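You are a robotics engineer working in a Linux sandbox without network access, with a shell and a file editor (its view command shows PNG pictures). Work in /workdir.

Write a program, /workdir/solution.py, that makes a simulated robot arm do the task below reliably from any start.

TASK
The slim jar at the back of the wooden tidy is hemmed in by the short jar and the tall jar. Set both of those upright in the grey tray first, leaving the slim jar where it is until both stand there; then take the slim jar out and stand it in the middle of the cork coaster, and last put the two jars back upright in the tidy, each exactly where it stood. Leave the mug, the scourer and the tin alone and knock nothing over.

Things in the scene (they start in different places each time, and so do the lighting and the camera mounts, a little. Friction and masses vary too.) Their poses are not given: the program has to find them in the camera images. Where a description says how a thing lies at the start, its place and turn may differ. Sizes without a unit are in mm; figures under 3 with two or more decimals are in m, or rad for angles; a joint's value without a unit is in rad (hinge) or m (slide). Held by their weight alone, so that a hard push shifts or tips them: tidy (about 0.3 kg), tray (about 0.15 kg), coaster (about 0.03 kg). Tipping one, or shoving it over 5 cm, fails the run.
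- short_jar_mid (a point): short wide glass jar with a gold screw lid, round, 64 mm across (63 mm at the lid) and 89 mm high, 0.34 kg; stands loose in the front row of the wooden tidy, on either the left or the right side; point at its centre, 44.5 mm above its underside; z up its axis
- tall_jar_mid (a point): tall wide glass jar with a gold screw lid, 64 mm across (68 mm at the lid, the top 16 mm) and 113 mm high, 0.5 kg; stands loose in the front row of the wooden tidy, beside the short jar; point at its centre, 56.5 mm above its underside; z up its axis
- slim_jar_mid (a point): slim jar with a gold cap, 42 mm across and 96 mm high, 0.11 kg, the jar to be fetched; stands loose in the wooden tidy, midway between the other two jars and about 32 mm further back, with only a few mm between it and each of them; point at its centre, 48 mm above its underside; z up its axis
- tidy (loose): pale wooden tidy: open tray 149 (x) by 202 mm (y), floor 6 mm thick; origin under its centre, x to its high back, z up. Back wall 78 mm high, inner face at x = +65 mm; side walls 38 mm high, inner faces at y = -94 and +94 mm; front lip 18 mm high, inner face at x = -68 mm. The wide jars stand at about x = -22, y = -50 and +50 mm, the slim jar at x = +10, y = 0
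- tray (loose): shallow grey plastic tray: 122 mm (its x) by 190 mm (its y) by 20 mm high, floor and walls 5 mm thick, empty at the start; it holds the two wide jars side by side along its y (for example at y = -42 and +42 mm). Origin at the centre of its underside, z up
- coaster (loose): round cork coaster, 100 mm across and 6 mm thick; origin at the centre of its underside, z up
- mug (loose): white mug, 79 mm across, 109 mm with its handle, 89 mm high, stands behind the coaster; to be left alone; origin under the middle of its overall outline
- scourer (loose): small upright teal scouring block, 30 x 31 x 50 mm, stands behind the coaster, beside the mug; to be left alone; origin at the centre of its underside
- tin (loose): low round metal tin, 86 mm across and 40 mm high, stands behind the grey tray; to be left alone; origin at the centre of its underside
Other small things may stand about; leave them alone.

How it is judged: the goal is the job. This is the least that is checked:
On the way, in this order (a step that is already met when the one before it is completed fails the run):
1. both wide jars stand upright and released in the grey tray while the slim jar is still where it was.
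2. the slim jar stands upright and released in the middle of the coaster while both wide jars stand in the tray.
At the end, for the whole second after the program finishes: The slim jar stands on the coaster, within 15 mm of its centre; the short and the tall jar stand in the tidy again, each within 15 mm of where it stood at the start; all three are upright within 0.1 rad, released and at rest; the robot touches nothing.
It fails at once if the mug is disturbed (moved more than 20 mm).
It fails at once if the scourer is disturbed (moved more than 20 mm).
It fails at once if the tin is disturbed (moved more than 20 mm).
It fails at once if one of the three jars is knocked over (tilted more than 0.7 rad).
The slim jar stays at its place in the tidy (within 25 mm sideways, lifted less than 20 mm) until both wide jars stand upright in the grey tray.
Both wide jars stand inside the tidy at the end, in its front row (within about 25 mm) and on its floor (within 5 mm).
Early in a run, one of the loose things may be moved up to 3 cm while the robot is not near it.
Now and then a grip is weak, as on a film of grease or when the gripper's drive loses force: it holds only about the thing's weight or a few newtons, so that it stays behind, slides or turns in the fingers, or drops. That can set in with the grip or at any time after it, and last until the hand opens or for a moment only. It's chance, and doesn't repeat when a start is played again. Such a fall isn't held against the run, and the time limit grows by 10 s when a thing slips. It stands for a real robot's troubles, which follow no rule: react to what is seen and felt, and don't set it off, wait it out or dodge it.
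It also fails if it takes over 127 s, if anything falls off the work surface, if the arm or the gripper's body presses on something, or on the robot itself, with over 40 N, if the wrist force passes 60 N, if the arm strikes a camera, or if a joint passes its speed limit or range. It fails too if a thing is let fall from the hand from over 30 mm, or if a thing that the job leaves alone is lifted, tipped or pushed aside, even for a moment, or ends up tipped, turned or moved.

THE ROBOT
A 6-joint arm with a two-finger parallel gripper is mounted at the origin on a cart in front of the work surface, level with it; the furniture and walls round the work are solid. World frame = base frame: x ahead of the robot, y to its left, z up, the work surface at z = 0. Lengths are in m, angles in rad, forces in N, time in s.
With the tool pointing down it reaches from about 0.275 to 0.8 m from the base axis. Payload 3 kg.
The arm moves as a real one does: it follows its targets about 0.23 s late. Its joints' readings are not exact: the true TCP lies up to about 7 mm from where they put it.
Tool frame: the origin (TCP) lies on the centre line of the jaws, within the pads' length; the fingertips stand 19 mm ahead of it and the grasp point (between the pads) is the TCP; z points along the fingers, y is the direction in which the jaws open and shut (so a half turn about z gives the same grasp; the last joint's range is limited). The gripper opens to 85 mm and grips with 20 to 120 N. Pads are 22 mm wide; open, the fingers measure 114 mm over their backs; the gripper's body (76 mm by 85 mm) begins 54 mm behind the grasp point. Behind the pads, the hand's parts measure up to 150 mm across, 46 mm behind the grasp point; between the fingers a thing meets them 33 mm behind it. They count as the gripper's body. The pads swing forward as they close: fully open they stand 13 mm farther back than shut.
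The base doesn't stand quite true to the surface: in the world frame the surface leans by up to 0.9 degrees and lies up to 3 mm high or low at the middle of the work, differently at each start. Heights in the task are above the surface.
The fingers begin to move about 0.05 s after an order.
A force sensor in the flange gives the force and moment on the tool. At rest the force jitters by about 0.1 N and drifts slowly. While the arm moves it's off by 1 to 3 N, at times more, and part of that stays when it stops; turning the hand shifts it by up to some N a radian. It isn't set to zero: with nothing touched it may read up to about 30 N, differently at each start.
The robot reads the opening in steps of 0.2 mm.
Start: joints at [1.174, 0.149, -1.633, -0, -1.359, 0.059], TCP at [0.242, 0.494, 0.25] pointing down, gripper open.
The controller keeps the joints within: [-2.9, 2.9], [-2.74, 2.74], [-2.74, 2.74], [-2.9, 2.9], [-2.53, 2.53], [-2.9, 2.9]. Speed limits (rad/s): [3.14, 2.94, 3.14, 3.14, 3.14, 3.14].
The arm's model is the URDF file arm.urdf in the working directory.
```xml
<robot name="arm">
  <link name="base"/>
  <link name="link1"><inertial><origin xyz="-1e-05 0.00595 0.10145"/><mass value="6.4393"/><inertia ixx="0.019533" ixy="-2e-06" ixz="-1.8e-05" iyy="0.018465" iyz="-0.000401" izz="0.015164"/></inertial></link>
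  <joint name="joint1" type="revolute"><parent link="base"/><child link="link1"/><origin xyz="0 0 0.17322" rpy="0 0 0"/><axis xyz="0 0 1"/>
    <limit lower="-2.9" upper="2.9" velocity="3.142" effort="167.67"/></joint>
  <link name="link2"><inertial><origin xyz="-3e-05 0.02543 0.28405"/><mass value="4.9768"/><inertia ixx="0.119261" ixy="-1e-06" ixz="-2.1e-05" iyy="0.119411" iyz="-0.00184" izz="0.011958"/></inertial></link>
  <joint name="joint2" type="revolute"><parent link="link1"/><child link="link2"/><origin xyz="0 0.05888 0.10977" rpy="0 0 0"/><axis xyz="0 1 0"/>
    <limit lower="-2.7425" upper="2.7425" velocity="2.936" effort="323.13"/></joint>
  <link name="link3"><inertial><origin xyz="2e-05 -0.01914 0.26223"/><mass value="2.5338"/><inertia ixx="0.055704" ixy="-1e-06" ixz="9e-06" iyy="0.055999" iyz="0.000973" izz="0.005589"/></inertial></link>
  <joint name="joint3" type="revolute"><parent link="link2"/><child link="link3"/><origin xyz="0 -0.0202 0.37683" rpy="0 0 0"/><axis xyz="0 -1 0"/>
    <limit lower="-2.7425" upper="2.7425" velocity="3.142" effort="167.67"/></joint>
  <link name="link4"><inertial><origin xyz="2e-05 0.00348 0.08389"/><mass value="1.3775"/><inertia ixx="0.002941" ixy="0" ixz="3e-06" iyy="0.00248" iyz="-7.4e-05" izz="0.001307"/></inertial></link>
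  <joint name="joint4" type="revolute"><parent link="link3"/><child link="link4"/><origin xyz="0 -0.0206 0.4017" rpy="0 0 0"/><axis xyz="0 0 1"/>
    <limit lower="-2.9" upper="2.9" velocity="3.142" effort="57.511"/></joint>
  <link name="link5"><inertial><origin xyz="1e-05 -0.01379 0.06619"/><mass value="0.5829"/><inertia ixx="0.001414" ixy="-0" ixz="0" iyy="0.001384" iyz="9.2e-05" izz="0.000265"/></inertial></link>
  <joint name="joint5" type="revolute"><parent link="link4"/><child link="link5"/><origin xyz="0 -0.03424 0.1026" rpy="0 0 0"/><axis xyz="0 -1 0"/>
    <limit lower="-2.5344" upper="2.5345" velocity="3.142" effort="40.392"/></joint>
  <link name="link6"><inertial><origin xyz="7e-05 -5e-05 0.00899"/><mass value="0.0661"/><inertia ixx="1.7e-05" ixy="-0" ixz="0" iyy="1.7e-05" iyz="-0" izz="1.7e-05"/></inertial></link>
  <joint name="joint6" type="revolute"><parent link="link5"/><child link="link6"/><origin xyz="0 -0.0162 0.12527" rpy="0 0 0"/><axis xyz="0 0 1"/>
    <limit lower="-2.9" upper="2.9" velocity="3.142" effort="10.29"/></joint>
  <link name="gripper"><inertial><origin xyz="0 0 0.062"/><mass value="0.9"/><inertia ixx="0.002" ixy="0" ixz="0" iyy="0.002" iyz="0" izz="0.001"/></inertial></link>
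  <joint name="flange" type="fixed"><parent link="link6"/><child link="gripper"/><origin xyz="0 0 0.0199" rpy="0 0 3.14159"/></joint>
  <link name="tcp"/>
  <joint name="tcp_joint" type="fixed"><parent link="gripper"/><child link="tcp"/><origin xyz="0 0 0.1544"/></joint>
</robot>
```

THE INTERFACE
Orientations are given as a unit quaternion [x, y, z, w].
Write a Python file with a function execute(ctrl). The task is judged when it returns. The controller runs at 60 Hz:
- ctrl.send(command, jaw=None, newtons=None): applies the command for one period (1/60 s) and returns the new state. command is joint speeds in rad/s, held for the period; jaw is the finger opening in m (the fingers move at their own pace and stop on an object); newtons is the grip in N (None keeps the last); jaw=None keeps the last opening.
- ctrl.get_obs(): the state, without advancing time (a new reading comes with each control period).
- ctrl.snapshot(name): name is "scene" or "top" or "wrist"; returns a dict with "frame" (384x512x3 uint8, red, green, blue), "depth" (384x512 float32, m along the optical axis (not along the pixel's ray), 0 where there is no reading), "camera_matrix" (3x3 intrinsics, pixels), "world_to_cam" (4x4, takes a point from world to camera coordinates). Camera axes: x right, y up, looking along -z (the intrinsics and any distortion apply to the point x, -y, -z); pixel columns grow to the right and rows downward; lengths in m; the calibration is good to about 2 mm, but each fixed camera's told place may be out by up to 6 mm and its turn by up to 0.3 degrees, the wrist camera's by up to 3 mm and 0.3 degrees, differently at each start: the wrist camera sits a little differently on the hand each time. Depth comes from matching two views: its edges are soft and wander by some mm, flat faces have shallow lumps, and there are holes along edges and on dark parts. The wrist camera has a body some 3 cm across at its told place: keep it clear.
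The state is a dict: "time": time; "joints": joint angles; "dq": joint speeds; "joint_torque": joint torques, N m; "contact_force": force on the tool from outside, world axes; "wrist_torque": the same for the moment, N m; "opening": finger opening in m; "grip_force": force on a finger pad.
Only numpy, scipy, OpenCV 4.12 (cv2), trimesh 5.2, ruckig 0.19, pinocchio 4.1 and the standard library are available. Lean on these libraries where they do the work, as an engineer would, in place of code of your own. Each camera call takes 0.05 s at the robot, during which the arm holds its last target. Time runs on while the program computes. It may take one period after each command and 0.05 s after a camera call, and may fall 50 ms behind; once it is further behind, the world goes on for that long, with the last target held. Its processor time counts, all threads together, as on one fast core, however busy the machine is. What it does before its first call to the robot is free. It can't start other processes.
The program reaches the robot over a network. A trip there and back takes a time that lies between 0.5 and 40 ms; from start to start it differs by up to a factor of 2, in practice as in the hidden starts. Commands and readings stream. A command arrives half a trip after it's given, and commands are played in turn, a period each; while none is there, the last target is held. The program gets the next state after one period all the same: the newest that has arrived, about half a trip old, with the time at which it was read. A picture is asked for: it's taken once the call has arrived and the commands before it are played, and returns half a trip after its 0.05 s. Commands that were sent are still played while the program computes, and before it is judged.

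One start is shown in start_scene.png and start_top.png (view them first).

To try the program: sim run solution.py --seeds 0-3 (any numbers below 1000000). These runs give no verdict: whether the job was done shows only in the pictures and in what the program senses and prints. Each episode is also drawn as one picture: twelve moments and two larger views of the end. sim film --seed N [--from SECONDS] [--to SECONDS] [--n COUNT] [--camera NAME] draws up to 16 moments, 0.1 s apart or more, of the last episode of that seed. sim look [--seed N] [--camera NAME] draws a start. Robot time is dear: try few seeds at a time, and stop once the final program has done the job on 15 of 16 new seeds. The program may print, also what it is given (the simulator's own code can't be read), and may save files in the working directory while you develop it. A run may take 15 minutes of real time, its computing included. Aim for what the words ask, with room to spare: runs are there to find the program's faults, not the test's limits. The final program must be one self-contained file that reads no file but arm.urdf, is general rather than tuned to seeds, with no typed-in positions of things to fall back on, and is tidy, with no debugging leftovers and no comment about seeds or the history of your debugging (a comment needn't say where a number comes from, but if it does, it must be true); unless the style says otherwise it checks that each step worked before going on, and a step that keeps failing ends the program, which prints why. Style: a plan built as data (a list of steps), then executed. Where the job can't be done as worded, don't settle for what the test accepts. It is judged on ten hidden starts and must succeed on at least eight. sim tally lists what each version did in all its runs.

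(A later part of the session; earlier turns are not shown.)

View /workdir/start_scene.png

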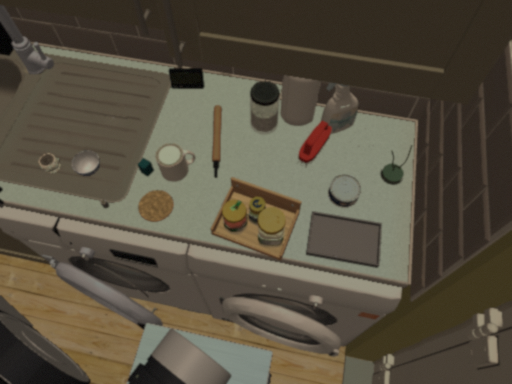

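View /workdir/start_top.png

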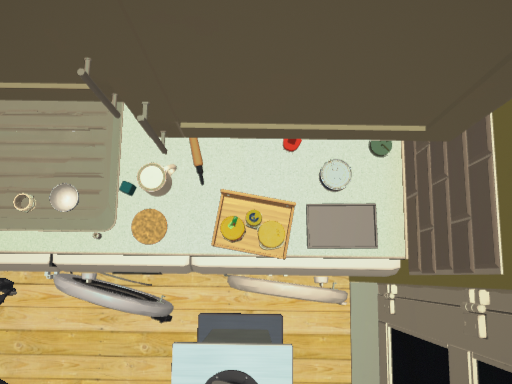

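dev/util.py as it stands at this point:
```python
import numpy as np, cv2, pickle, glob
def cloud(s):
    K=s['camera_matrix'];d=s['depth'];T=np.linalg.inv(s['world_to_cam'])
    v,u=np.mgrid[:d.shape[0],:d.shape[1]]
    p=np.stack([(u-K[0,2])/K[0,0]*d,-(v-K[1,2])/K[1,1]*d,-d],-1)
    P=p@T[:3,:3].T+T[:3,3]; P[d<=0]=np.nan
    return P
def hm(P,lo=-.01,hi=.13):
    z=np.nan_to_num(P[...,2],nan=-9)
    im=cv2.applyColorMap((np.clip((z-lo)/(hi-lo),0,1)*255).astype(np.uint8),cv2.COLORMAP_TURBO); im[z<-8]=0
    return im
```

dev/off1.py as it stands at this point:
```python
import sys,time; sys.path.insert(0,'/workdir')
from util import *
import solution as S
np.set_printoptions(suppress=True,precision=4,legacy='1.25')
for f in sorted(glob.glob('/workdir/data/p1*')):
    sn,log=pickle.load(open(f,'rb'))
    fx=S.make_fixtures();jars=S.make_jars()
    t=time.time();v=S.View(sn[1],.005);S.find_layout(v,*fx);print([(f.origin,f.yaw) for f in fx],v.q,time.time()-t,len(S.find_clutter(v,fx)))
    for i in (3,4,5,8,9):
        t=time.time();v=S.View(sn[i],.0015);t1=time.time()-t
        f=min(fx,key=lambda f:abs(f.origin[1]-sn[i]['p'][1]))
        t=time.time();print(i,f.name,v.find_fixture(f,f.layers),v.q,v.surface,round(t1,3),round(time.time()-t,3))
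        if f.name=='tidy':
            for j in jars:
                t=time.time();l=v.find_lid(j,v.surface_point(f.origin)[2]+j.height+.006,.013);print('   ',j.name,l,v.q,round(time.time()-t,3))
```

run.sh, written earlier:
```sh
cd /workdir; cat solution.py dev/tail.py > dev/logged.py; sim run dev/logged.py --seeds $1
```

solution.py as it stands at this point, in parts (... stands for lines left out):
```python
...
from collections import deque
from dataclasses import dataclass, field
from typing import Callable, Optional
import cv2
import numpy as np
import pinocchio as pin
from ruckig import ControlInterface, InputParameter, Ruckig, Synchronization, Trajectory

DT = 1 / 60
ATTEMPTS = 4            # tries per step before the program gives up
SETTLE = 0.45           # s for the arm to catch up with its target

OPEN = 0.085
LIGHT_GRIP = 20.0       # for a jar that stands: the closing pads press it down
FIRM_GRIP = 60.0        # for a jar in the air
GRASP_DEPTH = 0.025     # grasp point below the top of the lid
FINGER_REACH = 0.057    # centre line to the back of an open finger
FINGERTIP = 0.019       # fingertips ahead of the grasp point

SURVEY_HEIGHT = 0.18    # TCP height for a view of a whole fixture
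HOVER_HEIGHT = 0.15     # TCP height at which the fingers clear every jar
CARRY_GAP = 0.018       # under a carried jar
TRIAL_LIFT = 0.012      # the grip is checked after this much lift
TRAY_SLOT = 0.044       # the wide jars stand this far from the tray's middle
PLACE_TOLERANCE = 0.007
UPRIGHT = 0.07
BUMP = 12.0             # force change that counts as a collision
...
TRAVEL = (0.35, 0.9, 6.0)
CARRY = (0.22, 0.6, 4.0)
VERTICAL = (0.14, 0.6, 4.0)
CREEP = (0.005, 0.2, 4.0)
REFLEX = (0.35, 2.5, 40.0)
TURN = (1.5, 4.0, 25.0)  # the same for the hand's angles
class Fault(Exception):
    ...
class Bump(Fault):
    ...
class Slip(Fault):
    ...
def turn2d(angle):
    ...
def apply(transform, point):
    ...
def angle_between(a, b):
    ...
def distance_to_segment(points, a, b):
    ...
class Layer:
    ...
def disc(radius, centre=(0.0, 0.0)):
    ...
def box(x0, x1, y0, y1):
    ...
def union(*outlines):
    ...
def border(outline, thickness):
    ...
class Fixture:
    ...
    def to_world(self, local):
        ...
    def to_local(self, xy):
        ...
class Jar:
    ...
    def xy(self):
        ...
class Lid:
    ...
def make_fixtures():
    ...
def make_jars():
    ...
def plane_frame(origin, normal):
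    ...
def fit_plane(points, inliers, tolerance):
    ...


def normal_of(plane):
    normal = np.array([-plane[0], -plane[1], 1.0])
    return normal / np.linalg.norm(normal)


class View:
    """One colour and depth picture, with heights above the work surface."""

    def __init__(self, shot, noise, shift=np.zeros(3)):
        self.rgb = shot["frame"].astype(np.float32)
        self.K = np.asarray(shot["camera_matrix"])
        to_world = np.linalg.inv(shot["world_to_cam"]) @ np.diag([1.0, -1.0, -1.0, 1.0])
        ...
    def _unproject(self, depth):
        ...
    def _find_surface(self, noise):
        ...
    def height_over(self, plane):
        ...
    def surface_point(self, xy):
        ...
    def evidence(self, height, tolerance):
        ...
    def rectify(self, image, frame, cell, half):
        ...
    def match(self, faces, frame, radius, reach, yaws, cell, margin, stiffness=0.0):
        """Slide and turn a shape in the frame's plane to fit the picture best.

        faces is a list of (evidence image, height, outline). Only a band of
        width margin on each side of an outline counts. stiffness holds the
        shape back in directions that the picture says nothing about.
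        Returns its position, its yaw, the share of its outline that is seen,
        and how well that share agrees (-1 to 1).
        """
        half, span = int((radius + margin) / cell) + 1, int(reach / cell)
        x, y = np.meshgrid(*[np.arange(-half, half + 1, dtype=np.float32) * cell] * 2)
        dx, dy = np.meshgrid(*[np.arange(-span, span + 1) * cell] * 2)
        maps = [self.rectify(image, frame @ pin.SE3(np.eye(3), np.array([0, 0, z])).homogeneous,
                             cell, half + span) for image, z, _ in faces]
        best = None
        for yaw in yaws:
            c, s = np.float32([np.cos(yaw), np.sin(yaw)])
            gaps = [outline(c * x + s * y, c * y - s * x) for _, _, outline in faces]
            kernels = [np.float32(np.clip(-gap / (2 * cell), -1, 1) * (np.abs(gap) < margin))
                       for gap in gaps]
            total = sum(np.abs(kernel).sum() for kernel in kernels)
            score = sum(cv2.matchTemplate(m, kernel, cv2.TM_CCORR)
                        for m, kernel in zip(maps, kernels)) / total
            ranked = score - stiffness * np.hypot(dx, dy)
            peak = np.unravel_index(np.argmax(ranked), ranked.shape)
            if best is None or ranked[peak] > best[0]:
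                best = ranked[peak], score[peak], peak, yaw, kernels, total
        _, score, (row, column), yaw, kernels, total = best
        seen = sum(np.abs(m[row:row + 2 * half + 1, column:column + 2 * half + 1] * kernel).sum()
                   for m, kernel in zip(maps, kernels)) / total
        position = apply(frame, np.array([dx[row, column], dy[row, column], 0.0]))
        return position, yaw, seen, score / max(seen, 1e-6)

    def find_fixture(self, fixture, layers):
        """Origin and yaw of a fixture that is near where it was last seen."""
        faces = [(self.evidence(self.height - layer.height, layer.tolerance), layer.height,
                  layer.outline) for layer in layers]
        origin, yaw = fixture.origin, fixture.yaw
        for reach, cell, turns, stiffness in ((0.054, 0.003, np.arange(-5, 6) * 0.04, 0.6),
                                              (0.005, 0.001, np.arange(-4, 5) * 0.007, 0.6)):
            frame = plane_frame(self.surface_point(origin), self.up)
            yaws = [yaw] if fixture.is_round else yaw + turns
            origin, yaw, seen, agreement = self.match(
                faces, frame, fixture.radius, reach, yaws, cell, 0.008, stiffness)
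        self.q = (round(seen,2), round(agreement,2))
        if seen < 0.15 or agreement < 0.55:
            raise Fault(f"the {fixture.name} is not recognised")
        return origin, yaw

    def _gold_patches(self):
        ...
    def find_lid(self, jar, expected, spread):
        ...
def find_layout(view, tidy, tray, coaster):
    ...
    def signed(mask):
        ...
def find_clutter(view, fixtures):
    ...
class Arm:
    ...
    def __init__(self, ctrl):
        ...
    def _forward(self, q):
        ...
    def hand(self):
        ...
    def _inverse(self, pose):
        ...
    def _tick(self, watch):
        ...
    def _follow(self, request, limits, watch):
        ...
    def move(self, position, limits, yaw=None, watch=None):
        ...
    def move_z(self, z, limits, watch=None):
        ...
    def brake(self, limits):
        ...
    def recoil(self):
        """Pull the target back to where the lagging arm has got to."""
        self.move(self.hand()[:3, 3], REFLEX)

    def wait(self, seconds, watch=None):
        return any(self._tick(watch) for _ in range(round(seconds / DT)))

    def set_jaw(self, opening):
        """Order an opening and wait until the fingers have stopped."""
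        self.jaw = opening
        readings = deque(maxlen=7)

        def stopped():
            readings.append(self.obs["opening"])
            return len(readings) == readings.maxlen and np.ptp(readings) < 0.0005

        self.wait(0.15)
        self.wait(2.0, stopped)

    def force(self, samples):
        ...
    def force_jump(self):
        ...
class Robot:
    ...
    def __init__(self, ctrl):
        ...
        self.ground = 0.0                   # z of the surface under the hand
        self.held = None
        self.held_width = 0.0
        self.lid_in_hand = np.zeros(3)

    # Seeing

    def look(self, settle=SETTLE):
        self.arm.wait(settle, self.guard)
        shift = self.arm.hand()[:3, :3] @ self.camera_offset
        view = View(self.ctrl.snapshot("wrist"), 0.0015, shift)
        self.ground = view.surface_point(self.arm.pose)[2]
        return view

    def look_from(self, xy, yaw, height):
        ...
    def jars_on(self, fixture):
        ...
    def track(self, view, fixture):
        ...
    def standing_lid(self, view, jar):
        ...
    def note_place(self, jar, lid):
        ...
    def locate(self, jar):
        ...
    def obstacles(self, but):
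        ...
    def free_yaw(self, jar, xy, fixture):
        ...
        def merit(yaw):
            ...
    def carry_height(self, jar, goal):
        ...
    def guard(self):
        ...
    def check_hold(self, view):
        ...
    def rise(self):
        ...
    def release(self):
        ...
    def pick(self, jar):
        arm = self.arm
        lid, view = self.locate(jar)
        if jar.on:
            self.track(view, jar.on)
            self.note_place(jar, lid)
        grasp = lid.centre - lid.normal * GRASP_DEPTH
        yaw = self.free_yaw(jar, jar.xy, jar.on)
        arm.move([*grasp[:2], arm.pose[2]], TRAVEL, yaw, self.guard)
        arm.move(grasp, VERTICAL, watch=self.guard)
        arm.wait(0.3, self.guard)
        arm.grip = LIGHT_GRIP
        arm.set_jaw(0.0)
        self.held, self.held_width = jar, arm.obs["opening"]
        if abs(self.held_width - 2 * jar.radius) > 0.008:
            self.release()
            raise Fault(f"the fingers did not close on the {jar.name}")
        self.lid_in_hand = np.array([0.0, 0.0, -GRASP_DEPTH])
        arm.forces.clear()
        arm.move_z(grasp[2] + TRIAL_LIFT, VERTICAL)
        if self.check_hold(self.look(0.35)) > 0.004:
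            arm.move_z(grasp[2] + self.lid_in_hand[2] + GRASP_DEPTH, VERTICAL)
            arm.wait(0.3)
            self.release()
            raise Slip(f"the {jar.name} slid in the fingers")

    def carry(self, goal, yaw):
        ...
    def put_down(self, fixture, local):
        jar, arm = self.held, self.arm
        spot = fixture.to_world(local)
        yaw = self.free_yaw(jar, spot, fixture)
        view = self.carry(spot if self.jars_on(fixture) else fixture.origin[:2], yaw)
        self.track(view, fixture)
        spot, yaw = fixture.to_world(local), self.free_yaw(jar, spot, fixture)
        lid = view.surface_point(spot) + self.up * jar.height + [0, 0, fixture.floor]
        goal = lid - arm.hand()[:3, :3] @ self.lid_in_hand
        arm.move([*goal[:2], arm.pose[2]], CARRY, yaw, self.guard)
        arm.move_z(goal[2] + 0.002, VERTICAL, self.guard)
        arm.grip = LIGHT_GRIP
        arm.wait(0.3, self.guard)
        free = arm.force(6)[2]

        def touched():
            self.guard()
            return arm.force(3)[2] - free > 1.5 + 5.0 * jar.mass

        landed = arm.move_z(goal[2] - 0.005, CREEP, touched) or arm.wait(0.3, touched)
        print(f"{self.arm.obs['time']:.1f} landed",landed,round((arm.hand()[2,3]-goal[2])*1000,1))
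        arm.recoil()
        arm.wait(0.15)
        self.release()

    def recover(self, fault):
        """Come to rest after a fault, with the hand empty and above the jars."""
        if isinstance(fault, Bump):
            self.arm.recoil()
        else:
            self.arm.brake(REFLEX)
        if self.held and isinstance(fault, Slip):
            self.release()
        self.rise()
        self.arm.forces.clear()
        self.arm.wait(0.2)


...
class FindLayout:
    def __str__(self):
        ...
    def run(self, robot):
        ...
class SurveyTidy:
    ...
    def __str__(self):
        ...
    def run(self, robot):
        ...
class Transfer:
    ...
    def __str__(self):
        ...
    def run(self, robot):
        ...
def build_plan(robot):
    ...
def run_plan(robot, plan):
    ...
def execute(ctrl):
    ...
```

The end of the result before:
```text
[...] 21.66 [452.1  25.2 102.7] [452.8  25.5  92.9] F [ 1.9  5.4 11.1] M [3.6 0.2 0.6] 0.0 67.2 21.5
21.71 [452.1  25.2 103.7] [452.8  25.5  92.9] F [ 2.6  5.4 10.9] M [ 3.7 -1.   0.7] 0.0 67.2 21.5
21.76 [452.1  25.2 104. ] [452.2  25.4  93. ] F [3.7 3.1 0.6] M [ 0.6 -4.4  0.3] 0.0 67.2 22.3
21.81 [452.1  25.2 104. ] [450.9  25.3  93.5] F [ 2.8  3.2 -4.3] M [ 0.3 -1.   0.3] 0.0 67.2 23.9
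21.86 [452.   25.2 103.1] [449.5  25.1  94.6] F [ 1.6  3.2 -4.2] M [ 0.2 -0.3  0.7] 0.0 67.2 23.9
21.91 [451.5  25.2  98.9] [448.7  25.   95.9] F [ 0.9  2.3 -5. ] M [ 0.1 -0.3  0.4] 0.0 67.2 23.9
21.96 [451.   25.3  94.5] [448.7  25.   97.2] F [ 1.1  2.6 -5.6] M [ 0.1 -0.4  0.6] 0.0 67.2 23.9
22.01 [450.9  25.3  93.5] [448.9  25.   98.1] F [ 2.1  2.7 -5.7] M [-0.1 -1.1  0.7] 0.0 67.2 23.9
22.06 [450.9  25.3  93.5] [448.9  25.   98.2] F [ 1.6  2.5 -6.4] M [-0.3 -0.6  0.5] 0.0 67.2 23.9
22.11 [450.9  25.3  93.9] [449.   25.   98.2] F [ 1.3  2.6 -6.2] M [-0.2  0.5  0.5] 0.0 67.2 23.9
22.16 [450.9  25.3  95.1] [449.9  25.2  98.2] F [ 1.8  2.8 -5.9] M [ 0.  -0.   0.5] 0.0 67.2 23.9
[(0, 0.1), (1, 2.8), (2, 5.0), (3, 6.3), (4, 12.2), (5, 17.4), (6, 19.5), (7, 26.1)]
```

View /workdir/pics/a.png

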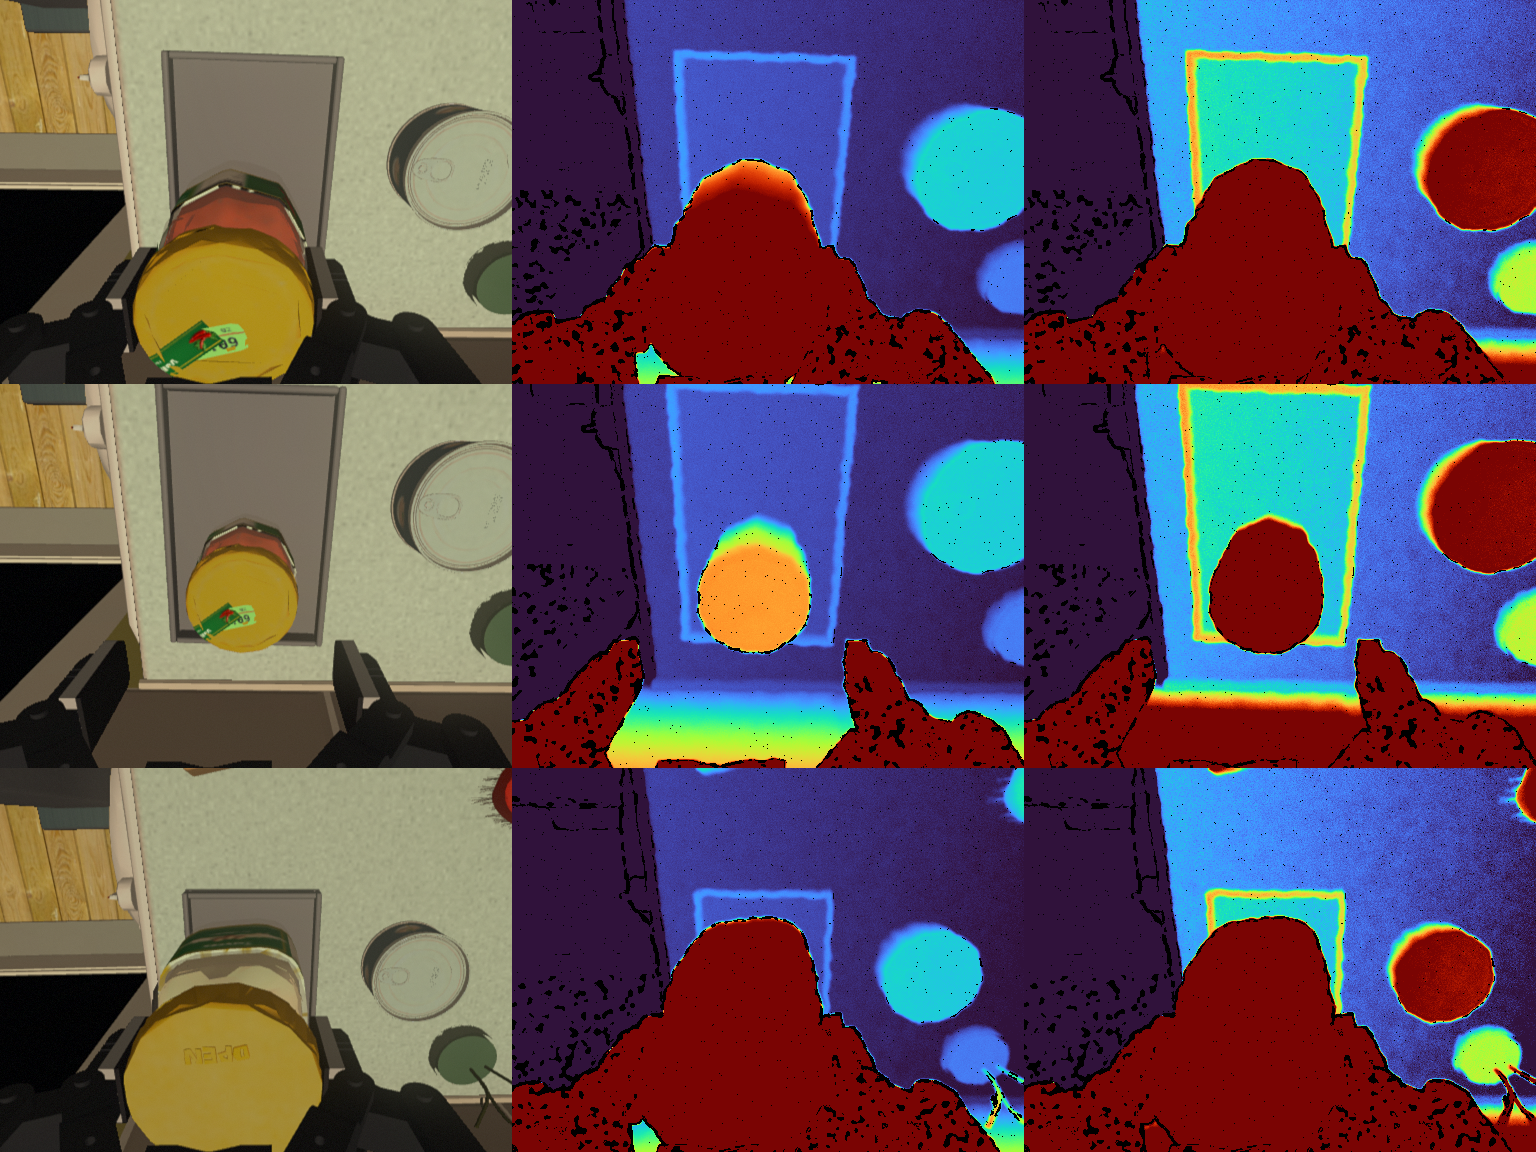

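```bash
cd /workdir; python3 - <<'E'
s=open('solution.py').read()
s=s.replace("""            kernels = [np.float32(np.clip(-gap / (2 * cell), -1, 1) * (np.abs(gap) < margin))
                       for gap in gaps]
""","""            kernels = [edge_kernel(gap, cell, margin) for gap in gaps]
""")
s=s.replace('''class View:''','''def edge_kernel(gap, cell, margin):
    """Positive just inside an outline, negative just outside; a blank picture scores nought."""
    kernel = np.clip(-gap / (2 * cell), -1, 1) * (np.abs(gap) < margin)
    inside, outside = np.maximum(kernel, 0), np.maximum(-kernel, 0)
    return np.float32(inside * (outside.sum() / inside.sum()) - outside)


class View:''')
s=s.replace("FIRM_GRIP = 60.0        # for a jar in the air","CARRY_GRIP = 30.0       # holds a jar, but lets it yield before the wrist is overloaded").replace("FIRM_GRIP","CARRY_GRIP")
s=s.replace("""        arm.grip = LIGHT_GRIP
        arm.wait(0.3, self.guard)
        free""","""        arm.settle(self.guard)
        free""")
s=s.replace("goal[2] - 0.005, CREEP","goal[2] - 0.007, CREEP").replace("goal[2] + 0.002, VERTICAL","goal[2] + 0.0015, VERTICAL")
s=s.replace("SETTLE = 0.45           # s for the arm to catch up with its target\n","")
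s=s.replace('''    def set_jaw(''','''    def settle(self, watch=None):
        """Wait for the arm to catch up with its target."""
        def arrived():
            if watch:
                watch()
            return (np.linalg.norm(self.hand()[:3, 3] - self.pose[:3]) < 0.0025
                    and np.max(np.abs(self.obs["dq"])) < 0.02)

        self.wait(0.2, watch)
        self.wait(0.8, arrived)

    def set_jaw(''')
s=s.replace("""    def look(self, settle=SETTLE):
        self.arm.wait(settle, self.guard)
""","""    def look(self):
        self.arm.settle(self.guard)
""")
s=s.replace("""        arm.wait(0.3, self.guard)
        arm.grip = LIGHT_GRIP""","""        arm.settle(self.guard)
        arm.grip = LIGHT_GRIP""")
s=s.replace("""        arm.forces.clear()
        arm.move_z(grasp[2] + TRIAL_LIFT, VERTICAL)
        if self.check_hold(self.look(0.35)) > 0.004:
""","""        arm.move_z(grasp[2] + TRIAL_LIFT, VERTICAL)
        arm.wait(0.3)
        arm.wait(0.5, lambda: arm.hand()[2, 3] > grasp[2] + TRIAL_LIFT / 2)
        arm.forces.clear()
        if self.check_hold(self.look()) > 0.004:
""")
s=s.replace("""            arm.wait(0.3)
            self.release()""","""            arm.settle()
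            self.release()""")
open('solution.py','w').write(s)
E
cat > dev/off2.py <<'E'
import sys,time; sys.path.insert(0,'/workdir')
from util import *
import solution as S
np.set_printoptions(suppress=True,precision=4,legacy='1.25')
sn,log=pickle.load(open('/workdir/data/r_218649029.pkl','rb'))
for i in (4,5,7):
  v=S.View(sn[i][2],.0015)
  for d in ((0,0,0),(.03,0,.1),(0,.035,-.1),(0,-.035,0),(-.03,-.02,.05)):
    f=S.make_fixtures()[1];f.origin=np.array([.473+d[0],-.299+d[1],0]);f.yaw=-.03+d[2]
    print(i,v.find_fixture(f,f.layers),v.q)
E
cd dev; python3 off2.py; python3 off1.py | grep -v jar
```

```text
4 (array([ 0.469 , -0.322 , -0.0031]), -0.03) (0.6, 0.96)
4 (array([ 0.469 , -0.322 , -0.0031]), -0.030999999999999996) (0.6, 0.96)
4 (array([ 0.47 , -0.283, -0.003]), -0.036000000000000004) (0.56, 0.77)
4 (array([ 0.469 , -0.322 , -0.0031]), -0.03) (0.6, 0.96)
4 (array([ 0.469 , -0.322 , -0.0031]), -0.026999999999999996) (0.6, 0.96)
5 (array([ 0.469, -0.322, -0.003]), -0.03) (0.83, 0.94)
5 (array([ 0.469, -0.322, -0.003]), -0.028999999999999988) (0.83, 0.94)
5 (array([ 0.469, -0.322, -0.003]), -0.029) (0.83, 0.94)
5 (array([ 0.469, -0.322, -0.003]), -0.03) (0.83, 0.94)
5 (array([ 0.469, -0.322, -0.003]), -0.033999999999999996) (0.83, 0.94)
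7 (array([ 0.467 , -0.321 , -0.0035]), -0.037) (0.42, 0.97)
7 (array([ 0.467 , -0.321 , -0.0035]), -0.03599999999999999) (0.42, 0.97)
7 (array([ 0.467 , -0.321 , -0.0035]), -0.036000000000000004) (0.42, 0.97)
7 (array([ 0.467 , -0.321 , -0.0035]), -0.037) (0.42, 0.97)
7 (array([ 0.467 , -0.321 , -0.0035]), -0.033999999999999996) (0.42, 0.96)
[(array([ 0.4723, -0.0319, -0.0011]), 0.0), (array([ 0.4623,  0.2381, -0.0014]), -0.07), (array([ 0.4573, -0.2869, -0.0011]), 0.0)] (0.9, 0.79, 0.99) 0.27077460289001465 5924
3 tray (array([ 0.4573,  0.2441, -0.0056]), -0.09600000000000002) (0.97, 0.94) [ 0.0034  0.0019 -0.0076] 0.015 0.047
4 tray (array([ 0.4553,  0.2441, -0.0052]), -0.09600000000000002) (0.97, 0.93) [ 0.0016  0.0002 -0.006 ] 0.016 0.045
5 tidy (array([ 0.4663, -0.0289, -0.0067]), 0.026000000000000002) (0.7, 0.91) [ 0.0005  0.0031 -0.0068] 0.012 0.158
8 tidy (array([ 0.4683, -0.0279, -0.0066]), 0.021) (0.63, 0.93) [ 0.0012  0.0081 -0.0069] 0.01 0.16
9 coaster (array([ 0.4513, -0.2769, -0.008 ]), 0.0) (0.97, 0.95) [ 0.0019  0.0092 -0.0063] 0.017 0.005
[(array([ 0.4719, -0.0434,  0.0047]), -0.21000000000000002), (array([ 0.4619, -0.2934,  0.0026]), -0.14), (array([0.4669, 0.2566, 0.0072]), 0.0)] (0.91, 0.89, 0.99) 0.23903679847717285 6518
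3 coaster (array([ 0.4569,  0.2486, -0.0024]), 0.0) (0.97, 0.94) [-0.0062  0.0038 -0.0005] 0.013 0.005
4 coaster (array([ 0.4569,  0.2476, -0.0021]), 0.0) (0.97, 0.92) [-0.0052  0.0073 -0.0015] 0.014 0.005
5 tidy (array([ 0.4599, -0.0474, -0.0054]), -0.17700000000000002) (0.75, 0.89) [-0.0075  0.0109 -0.0014] 0.011 0.16
8 tidy (array([ 0.4589, -0.0464, -0.0054]), -0.17) (0.64, 0.92) [-0.0094  0.0092 -0.0007] 0.013 0.153
9 tray (array([ 0.4479, -0.2944, -0.0082]), -0.12100000000000001) (0.97, 0.92) [-0.0062  0.0165 -0.0006] 0.012 0.044
[(array([ 0.4817, -0.0132,  0.0051]), 0.21000000000000002), (array([ 0.4717, -0.3132,  0.0054]), 0.0), (array([0.4817, 0.2518, 0.0051]), 0.0)] (0.89, 0.94, 1.0) 0.22763872146606445 6821
3 coaster (array([ 0.4797,  0.2428, -0.0044]), 0.0) (0.97, 0.92) [-0.0213 -0.0036  0.0067] 0.016 0.005
4 coaster (array([ 0.4767,  0.2398, -0.0043]), 0.0) (0.97, 0.93) [-0.0245 -0.006   0.0089] 0.011 0.005
5 tidy (array([ 0.4787, -0.0232, -0.0042]), 0.17) (0.76, 0.91) [-0.0263 -0.0012  0.0083] 0.01 0.15
8 tidy (array([ 0.4807, -0.0192, -0.0042]), 0.163) (0.56, 0.92) [-0.0262  0.0018  0.0084] 0.009 0.15
9 tray (array([ 0.4677, -0.3212, -0.0041]), -0.033) (0.88, 0.91) [-0.0243  0.0044  0.0086] 0.01 0.044
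```

```bash
cd /workdir; sed -i 's/((0.054, 0.003/((0.066, 0.003/; s/agreement < 0.55/agreement < 0.8/' solution.py; bash dev/run.sh 1
```

```text
seed 1: ran (69.13 s, 2.1 s of it while the program computed)
  peaks (forces smoothed over 0.04 s; joint_speed as a share of its limit): {'wrist_N': 25.09, 'joint_speed': 0.63}
  printed:
    [(array([ 0.482, -0.013,  0.005]), 0.21), (array([ 0.472, -0.313,  0.005]), 0.0), (array([0.482, 0.252, 0.005]), 0.0)] (0.89, 0.96, 1.0)
    2.6 track tidy [-1.  -6.  -8.9] -0.04 (0.61, 0.94)
    4.9 track tidy [-2.  -4.   0.2] 0.007 (0.67, 0.92)
    offset [0.1082 2.6683] [0.0261 0.0017 0.9997]
    short jar [-23.1922 -51.0503]
    tall jar [-22.0203  52.2774]
    slim jar [12.0042  0.6394]
    6.2 locate short jar [0.7 0.2] 0.005 (0.97, 0.92)
    6.2 track tidy [0.  1.  0.3] 0.0 (0.57, 0.93)
    9.4 hold [  1.3  -0.4 -23.9] 0.049 (0.71, 0.82) 64.4 23
    12.1 hold [  1.   -0.4 -23.6] 0.006 (0.7, 0.83) 63.6 35
    12.1 track tray [ 0.  -8.  -8.1] -0.033 (0.58, 0.96)
    14.8 landed True 0.1
    17.0 locate short jar [-2.7  0.9] 0.005 (0.97, 0.92)
    move the short jar to the tray: done, 0.5 mm from its spot
    19.1 locate tall jar [-0.7 -0.9] 0.003 (0.98, 0.94)
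    19.1 track tidy [ 0.  -1.  -0.1] -0.007 (0.72, 0.9)
    22.0 hold [ -0.    0.3 -24.4] 0.002 (0.62, 0.85) 67.2 24
    25.4 hold [ -0.5  -0.1 -24.2] 0.007 (0.61, 0.86) 66.9 37
    25.4 track tray [-1.  -0.  -0.5] 0.0 (0.42, 0.97)
    27.7 landed True 1.6
    29.8 locate tall jar [-3.  -0.5] 0.003 (0.97, 0.95)
    move the tall jar to the tray: done, 0.3 mm from its spot
    31.8 locate slim jar [ 1.4 -0.3] 0.007 (0.98, 0.98)
    31.8 track tidy [1.  1.  0.4] -0.007 (0.87, 0.94)
    35.0 hold [  0.8  -0.2 -24.6] 0.009 (0.79, 0.92) 42.4 20
    37.8 hold [  0.6  -0.5 -24.3] 0.011 (0.77, 0.93) 41.7 34
    37.8 track coaster [ -2.  -10.   -8.4] 0.0 (0.73, 0.94)
    39.9 landed True 1.0
    41.9 locate slim jar [-2.5  0.5] 0.007 (0.98, 0.98)
    move the slim jar to the coaster: done, 0.7 mm from its spot
    44.4 locate tall jar [ 0.1 -0.1] 0.003 (0.97, 0.95)
    44.4 track tray [0.  0.  0.3] 0.0 (0.79, 0.95)
    47.3 hold [  0.9  -0.1 -24.3] 0.001 (0.64, 0.85) 67.2 24
    50.0 hold [  0.8  -0.  -24. ] 0.008 (0.64, 0.87) 66.9 37
    50.0 track tidy [ 0.  -1.  -0.1] 0.007 (0.59, 0.94)
    52.5 landed True 0.9
    54.9 locate tall jar [-2.6  0.2] 0.003 (0.97, 0.94)
    move the tall jar to the tidy: done, 0.7 mm from its spot
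    57.0 locate short jar [ 1.  -0.2] 0.003 (0.97, 0.93)
    57.0 track tray [2.  1.  0.3] 0.0 (0.65, 0.94)
    59.9 hold [  0.3  -0.3 -23.8] 0.01 (0.69, 0.83) 64.4 23
    62.8 hold [  0.4  -0.3 -23.4] 0.012 (0.68, 0.83) 63.6 35
    62.8 track tidy [ 0.  1. -0.] 0.0 (0.39, 0.91)
    65.1 landed True -0.2
    67.6 locate short jar [-2.7  0.1] 0.004 (0.97, 0.94)
    move the short jar to the tidy: done, 0.1 mm from its spot
    The job is done.
    /workdir/data/r_218842173.pkl
seed 1 drawn, picture: /workdir/pics/film_7_1.png
1 run
```

View /workdir/pics/film_7_1.png

```bash
cd /workdir; bash dev/run.sh 2-5 | grep -v -e track -e locate -e landed
```

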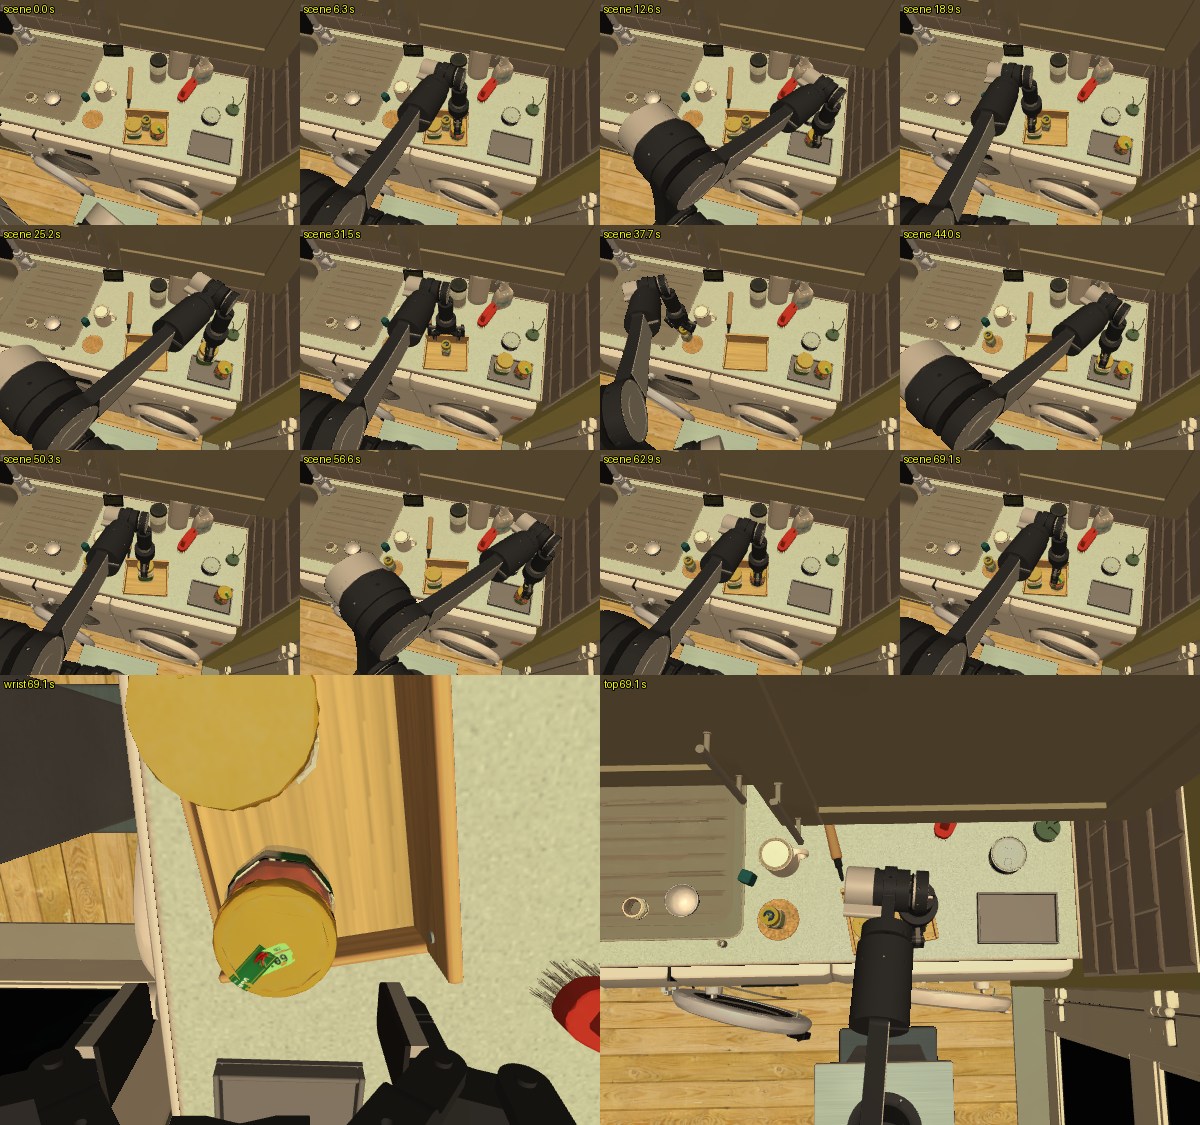

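```text
seed 2: ran (69.39 s, 1.63 s of it while the program computed)
  peaks (forces smoothed over 0.04 s; joint_speed as a share of its limit): {'wrist_N': 26.83, 'joint_speed': 0.58}
  printed:
    [(array([ 0.472, -0.041,  0.005]), -0.14), (array([ 0.462, -0.291,  0.002]), -0.14), (array([0.467, 0.254, 0.008]), 0.0)] (0.89, 0.86, 1.0)
    offset [0.695  0.1518] [ 0.0073 -0.0118  0.9999]
    short jar [-22.4459  52.3431]
    tall jar [-21.0131 -48.711 ]
    slim jar [10.2086  1.2137]
    9.1 hold [ -0.3  -0.5 -23.5] 0.039 (0.64, 0.85) 68.6 23
    11.6 hold [ -0.4  -0.3 -23.2] 0.007 (0.64, 0.86) 67.9 35
    move the tall jar to the tray: done, 0.4 mm from its spot
    21.5 hold [  0.1  -0.1 -24.5] 0.006 (0.64, 0.86) 62.5 23
    24.7 hold [  0.2   0.  -24.2] 0.003 (0.65, 0.86) 62.0 35
    move the short jar to the tray: done, 0.8 mm from its spot
    35.3 hold [  1.4  -0.4 -24.5] 0.005 (0.81, 0.93) 41.9 21
    38.2 hold [  1.3  -0.9 -24.2] 0.008 (0.79, 0.92) 41.4 34
    move the slim jar to the coaster: done, 0.8 mm from its spot
    47.9 hold [  0.5  -0.  -24.5] 0.005 (0.66, 0.86) 62.5 23
    50.5 hold [  0.7  -0.7 -24.1] 0.013 (0.66, 0.86) 62.0 35
    move the short jar to the tidy: done, 1.7 mm from its spot
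    60.7 hold [  0.3  -0.3 -23.4] 0.035 (0.66, 0.85) 68.3 23
    63.5 hold [  0.5  -0.3 -23. ] 0.008 (0.65, 0.86) 67.6 35
    move the tall jar to the tidy: done, 1.1 mm from its spot
    The job is done.
    /workdir/data/r_218997175.pkl
seed 3: ran (67.61 s, 1.69 s of it while the program computed)
  peaks (forces smoothed over 0.04 s; joint_speed as a share of its limit): {'wrist_N': 25.56, 'joint_speed': 0.47}
  printed:
    [(array([ 0.473, -0.033, -0.002]), 0.07), (array([ 0.463,  0.242, -0.002]), -0.07), (array([ 0.458, -0.283, -0.001]), 0.0)] (0.89, 0.8, 0.99)
    offset [-1.6185  0.9533] [-0.     -0.0037  1.    ]
    short jar [-23.0274 -50.5189]
    tall jar [-22.452   51.9074]
    slim jar [10.1617  1.6723]
    8.9 hold [  0.3   0.3 -23.8] 0.002 (0.64, 0.89) 67.4 24
    11.5 hold [  0.4   0.3 -23.6] 0.009 (0.63, 0.89) 66.9 39
    move the tall jar to the tray: done, 0.5 mm from its spot
    21.4 hold [  1.2  -0.3 -24. ] 0.019 (0.73, 0.83) 64.1 23
    24.7 hold [  1.2   0.3 -23.6] 0.019 (0.7, 0.83) 63.4 35
    move the short jar to the tray: done, 0.6 mm from its spot
    35.0 hold [  0.5   0.4 -24.6] 0.007 (0.83, 0.88) 44.9 21
    37.7 hold [  0.1   0.5 -24.3] 0.013 (0.8, 0.88) 44.5 35
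    move the slim jar to the coaster: done, 0.3 mm from its spot
    46.9 hold [  0.5   0.  -23.8] 0.009 (0.7, 0.83) 64.1 23
    49.6 hold [  0.6  -0.2 -23.4] 0.005 (0.71, 0.84) 63.4 35
    move the short jar to the tidy: done, 1.0 mm from its spot
    59.3 hold [  0.4   0.3 -23.7] 0.007 (0.64, 0.89) 67.4 24
    62.1 hold [  0.2   0.4 -23.5] 0.009 (0.64, 0.9) 66.9 39
    move the tall jar to the tidy: done, 0.9 mm from its spot
    The job is done.
    /workdir/data/r_218995452.pkl
seed 4: ran (66.92 s, 1.55 s of it while the program computed)
  peaks (forces smoothed over 0.04 s; joint_speed as a share of its limit): {'wrist_N': 25.94, 'joint_speed': 0.47}
  printed:
    [(array([ 0.477, -0.025, -0.003]), -0.21), (array([ 0.462,  0.23 , -0.004]), -0.07), (array([ 0.472, -0.255, -0.003]), 0.0)] (0.9, 0.86, 1.0)
    offset [-1.906   0.7988] [0.0231 0.0026 0.9997]
    short jar [-21.3817 -48.5779]
    tall jar [-22.1063  52.8238]
    slim jar [11.482   1.9902]
    9.1 hold [ -0.3   0.4 -23.2] 0.008 (0.6, 0.83) 71.8 23
    11.6 hold [  0.    0.7 -22.8] 0.004 (0.6, 0.82) 71.1 36
    move the tall jar to the tray: done, 0.9 mm from its spot
    21.4 hold [  0.9   0.4 -24. ] 0.016 (0.58, 0.87) 62.2 23
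    24.6 hold [  1.1   0.4 -23.8] 0.018 (0.57, 0.88) 62.0 35
    move the short jar to the tray: done, 0.5 mm from its spot
    35.1 hold [  0.5   0.3 -24.2] 0.009 (0.78, 0.95) 47.3 21
    37.8 hold [  0.8   0.6 -23.8] 0.009 (0.78, 0.94) 46.6 33
    move the slim jar to the coaster: done, 0.8 mm from its spot
    move the short jar to the tidy: the short jar is not seen in the hand (at 47.0 s)
    move the short jar to the tidy: the short jar is not seen in the hand (at 52.6 s)
    move the short jar to the tidy: the short jar is not seen in the hand (at 58.3 s)
    move the short jar to the tidy: the short jar is not seen in the hand (at 64.0 s)
    Stopping: could not move the short jar to the tidy in 4 attempts.
    /workdir/data/r_218993346.pkl
seed 5: ran (17.77 s, 1.07 s of it while the program computed)
  peaks (forces smoothed over 0.04 s; joint_speed as a share of its limit): {'wrist_N': 26.09, 'joint_speed': 0.47}
  printed:
    find the tidy, the tray and the coaster: the top camera does not show the tray (at 0.0 s)
    find the tidy, the tray and the coaster: the top camera does not show the tray (at 0.5 s)
    [(array([ 0.475, -0.021, -0.002]), -0.07), (array([0.505, 0.594, 0.005]), 0.0), (array([ 0.44 , -0.335, -0.006]), 0.0)] (0.88, 0.48, 1.0)
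    offset [-3.3218  0.0902] [ 0.0123 -0.0137  0.9998]
    short jar [-22.7366 -50.1766]
    tall jar [-22.6698  53.4463]
    slim jar [11.0567  0.6365]
    9.8 hold [ -1.4   0.3 -23.6] 0.004 (0.58, 0.84) 69.7 23
    14.1 hold [ -1.    0.5 -23.1] 0.026 (0.59, 0.84) 68.8 35
    move the tall jar to the tray: the tray is not recognised (at 14.1 s)
    15.0 hold [ -1.1   0.6 -23.2] 0.032 (0.59, 0.83) 68.8 35
    move the tall jar to the tray: the tray is not recognised (at 15.0 s)
    15.6 hold [ -1.    0.4 -23.3] 0.034 (0.59, 0.83) 68.8 35
    move the tall jar to the tray: the tray is not recognised (at 15.6 s)
    16.1 hold [ -1.    0.  -23.2] 0.029 (0.59, 0.84) 68.8 35
    move the tall jar to the tray: the tray is not recognised (at 16.1 s)
    Stopping: could not move the tall jar to the tray in 4 attempts.
    /workdir/data/r_218895601.pkl
seed 2 drawn, picture: /workdir/pics/film_11_2.png
seed 3 drawn, picture: /workdir/pics/film_11_3.png
seed 4 drawn, picture: /workdir/pics/film_11_4.png
seed 5 drawn, picture: /workdir/pics/film_11_5.png
4 run
```

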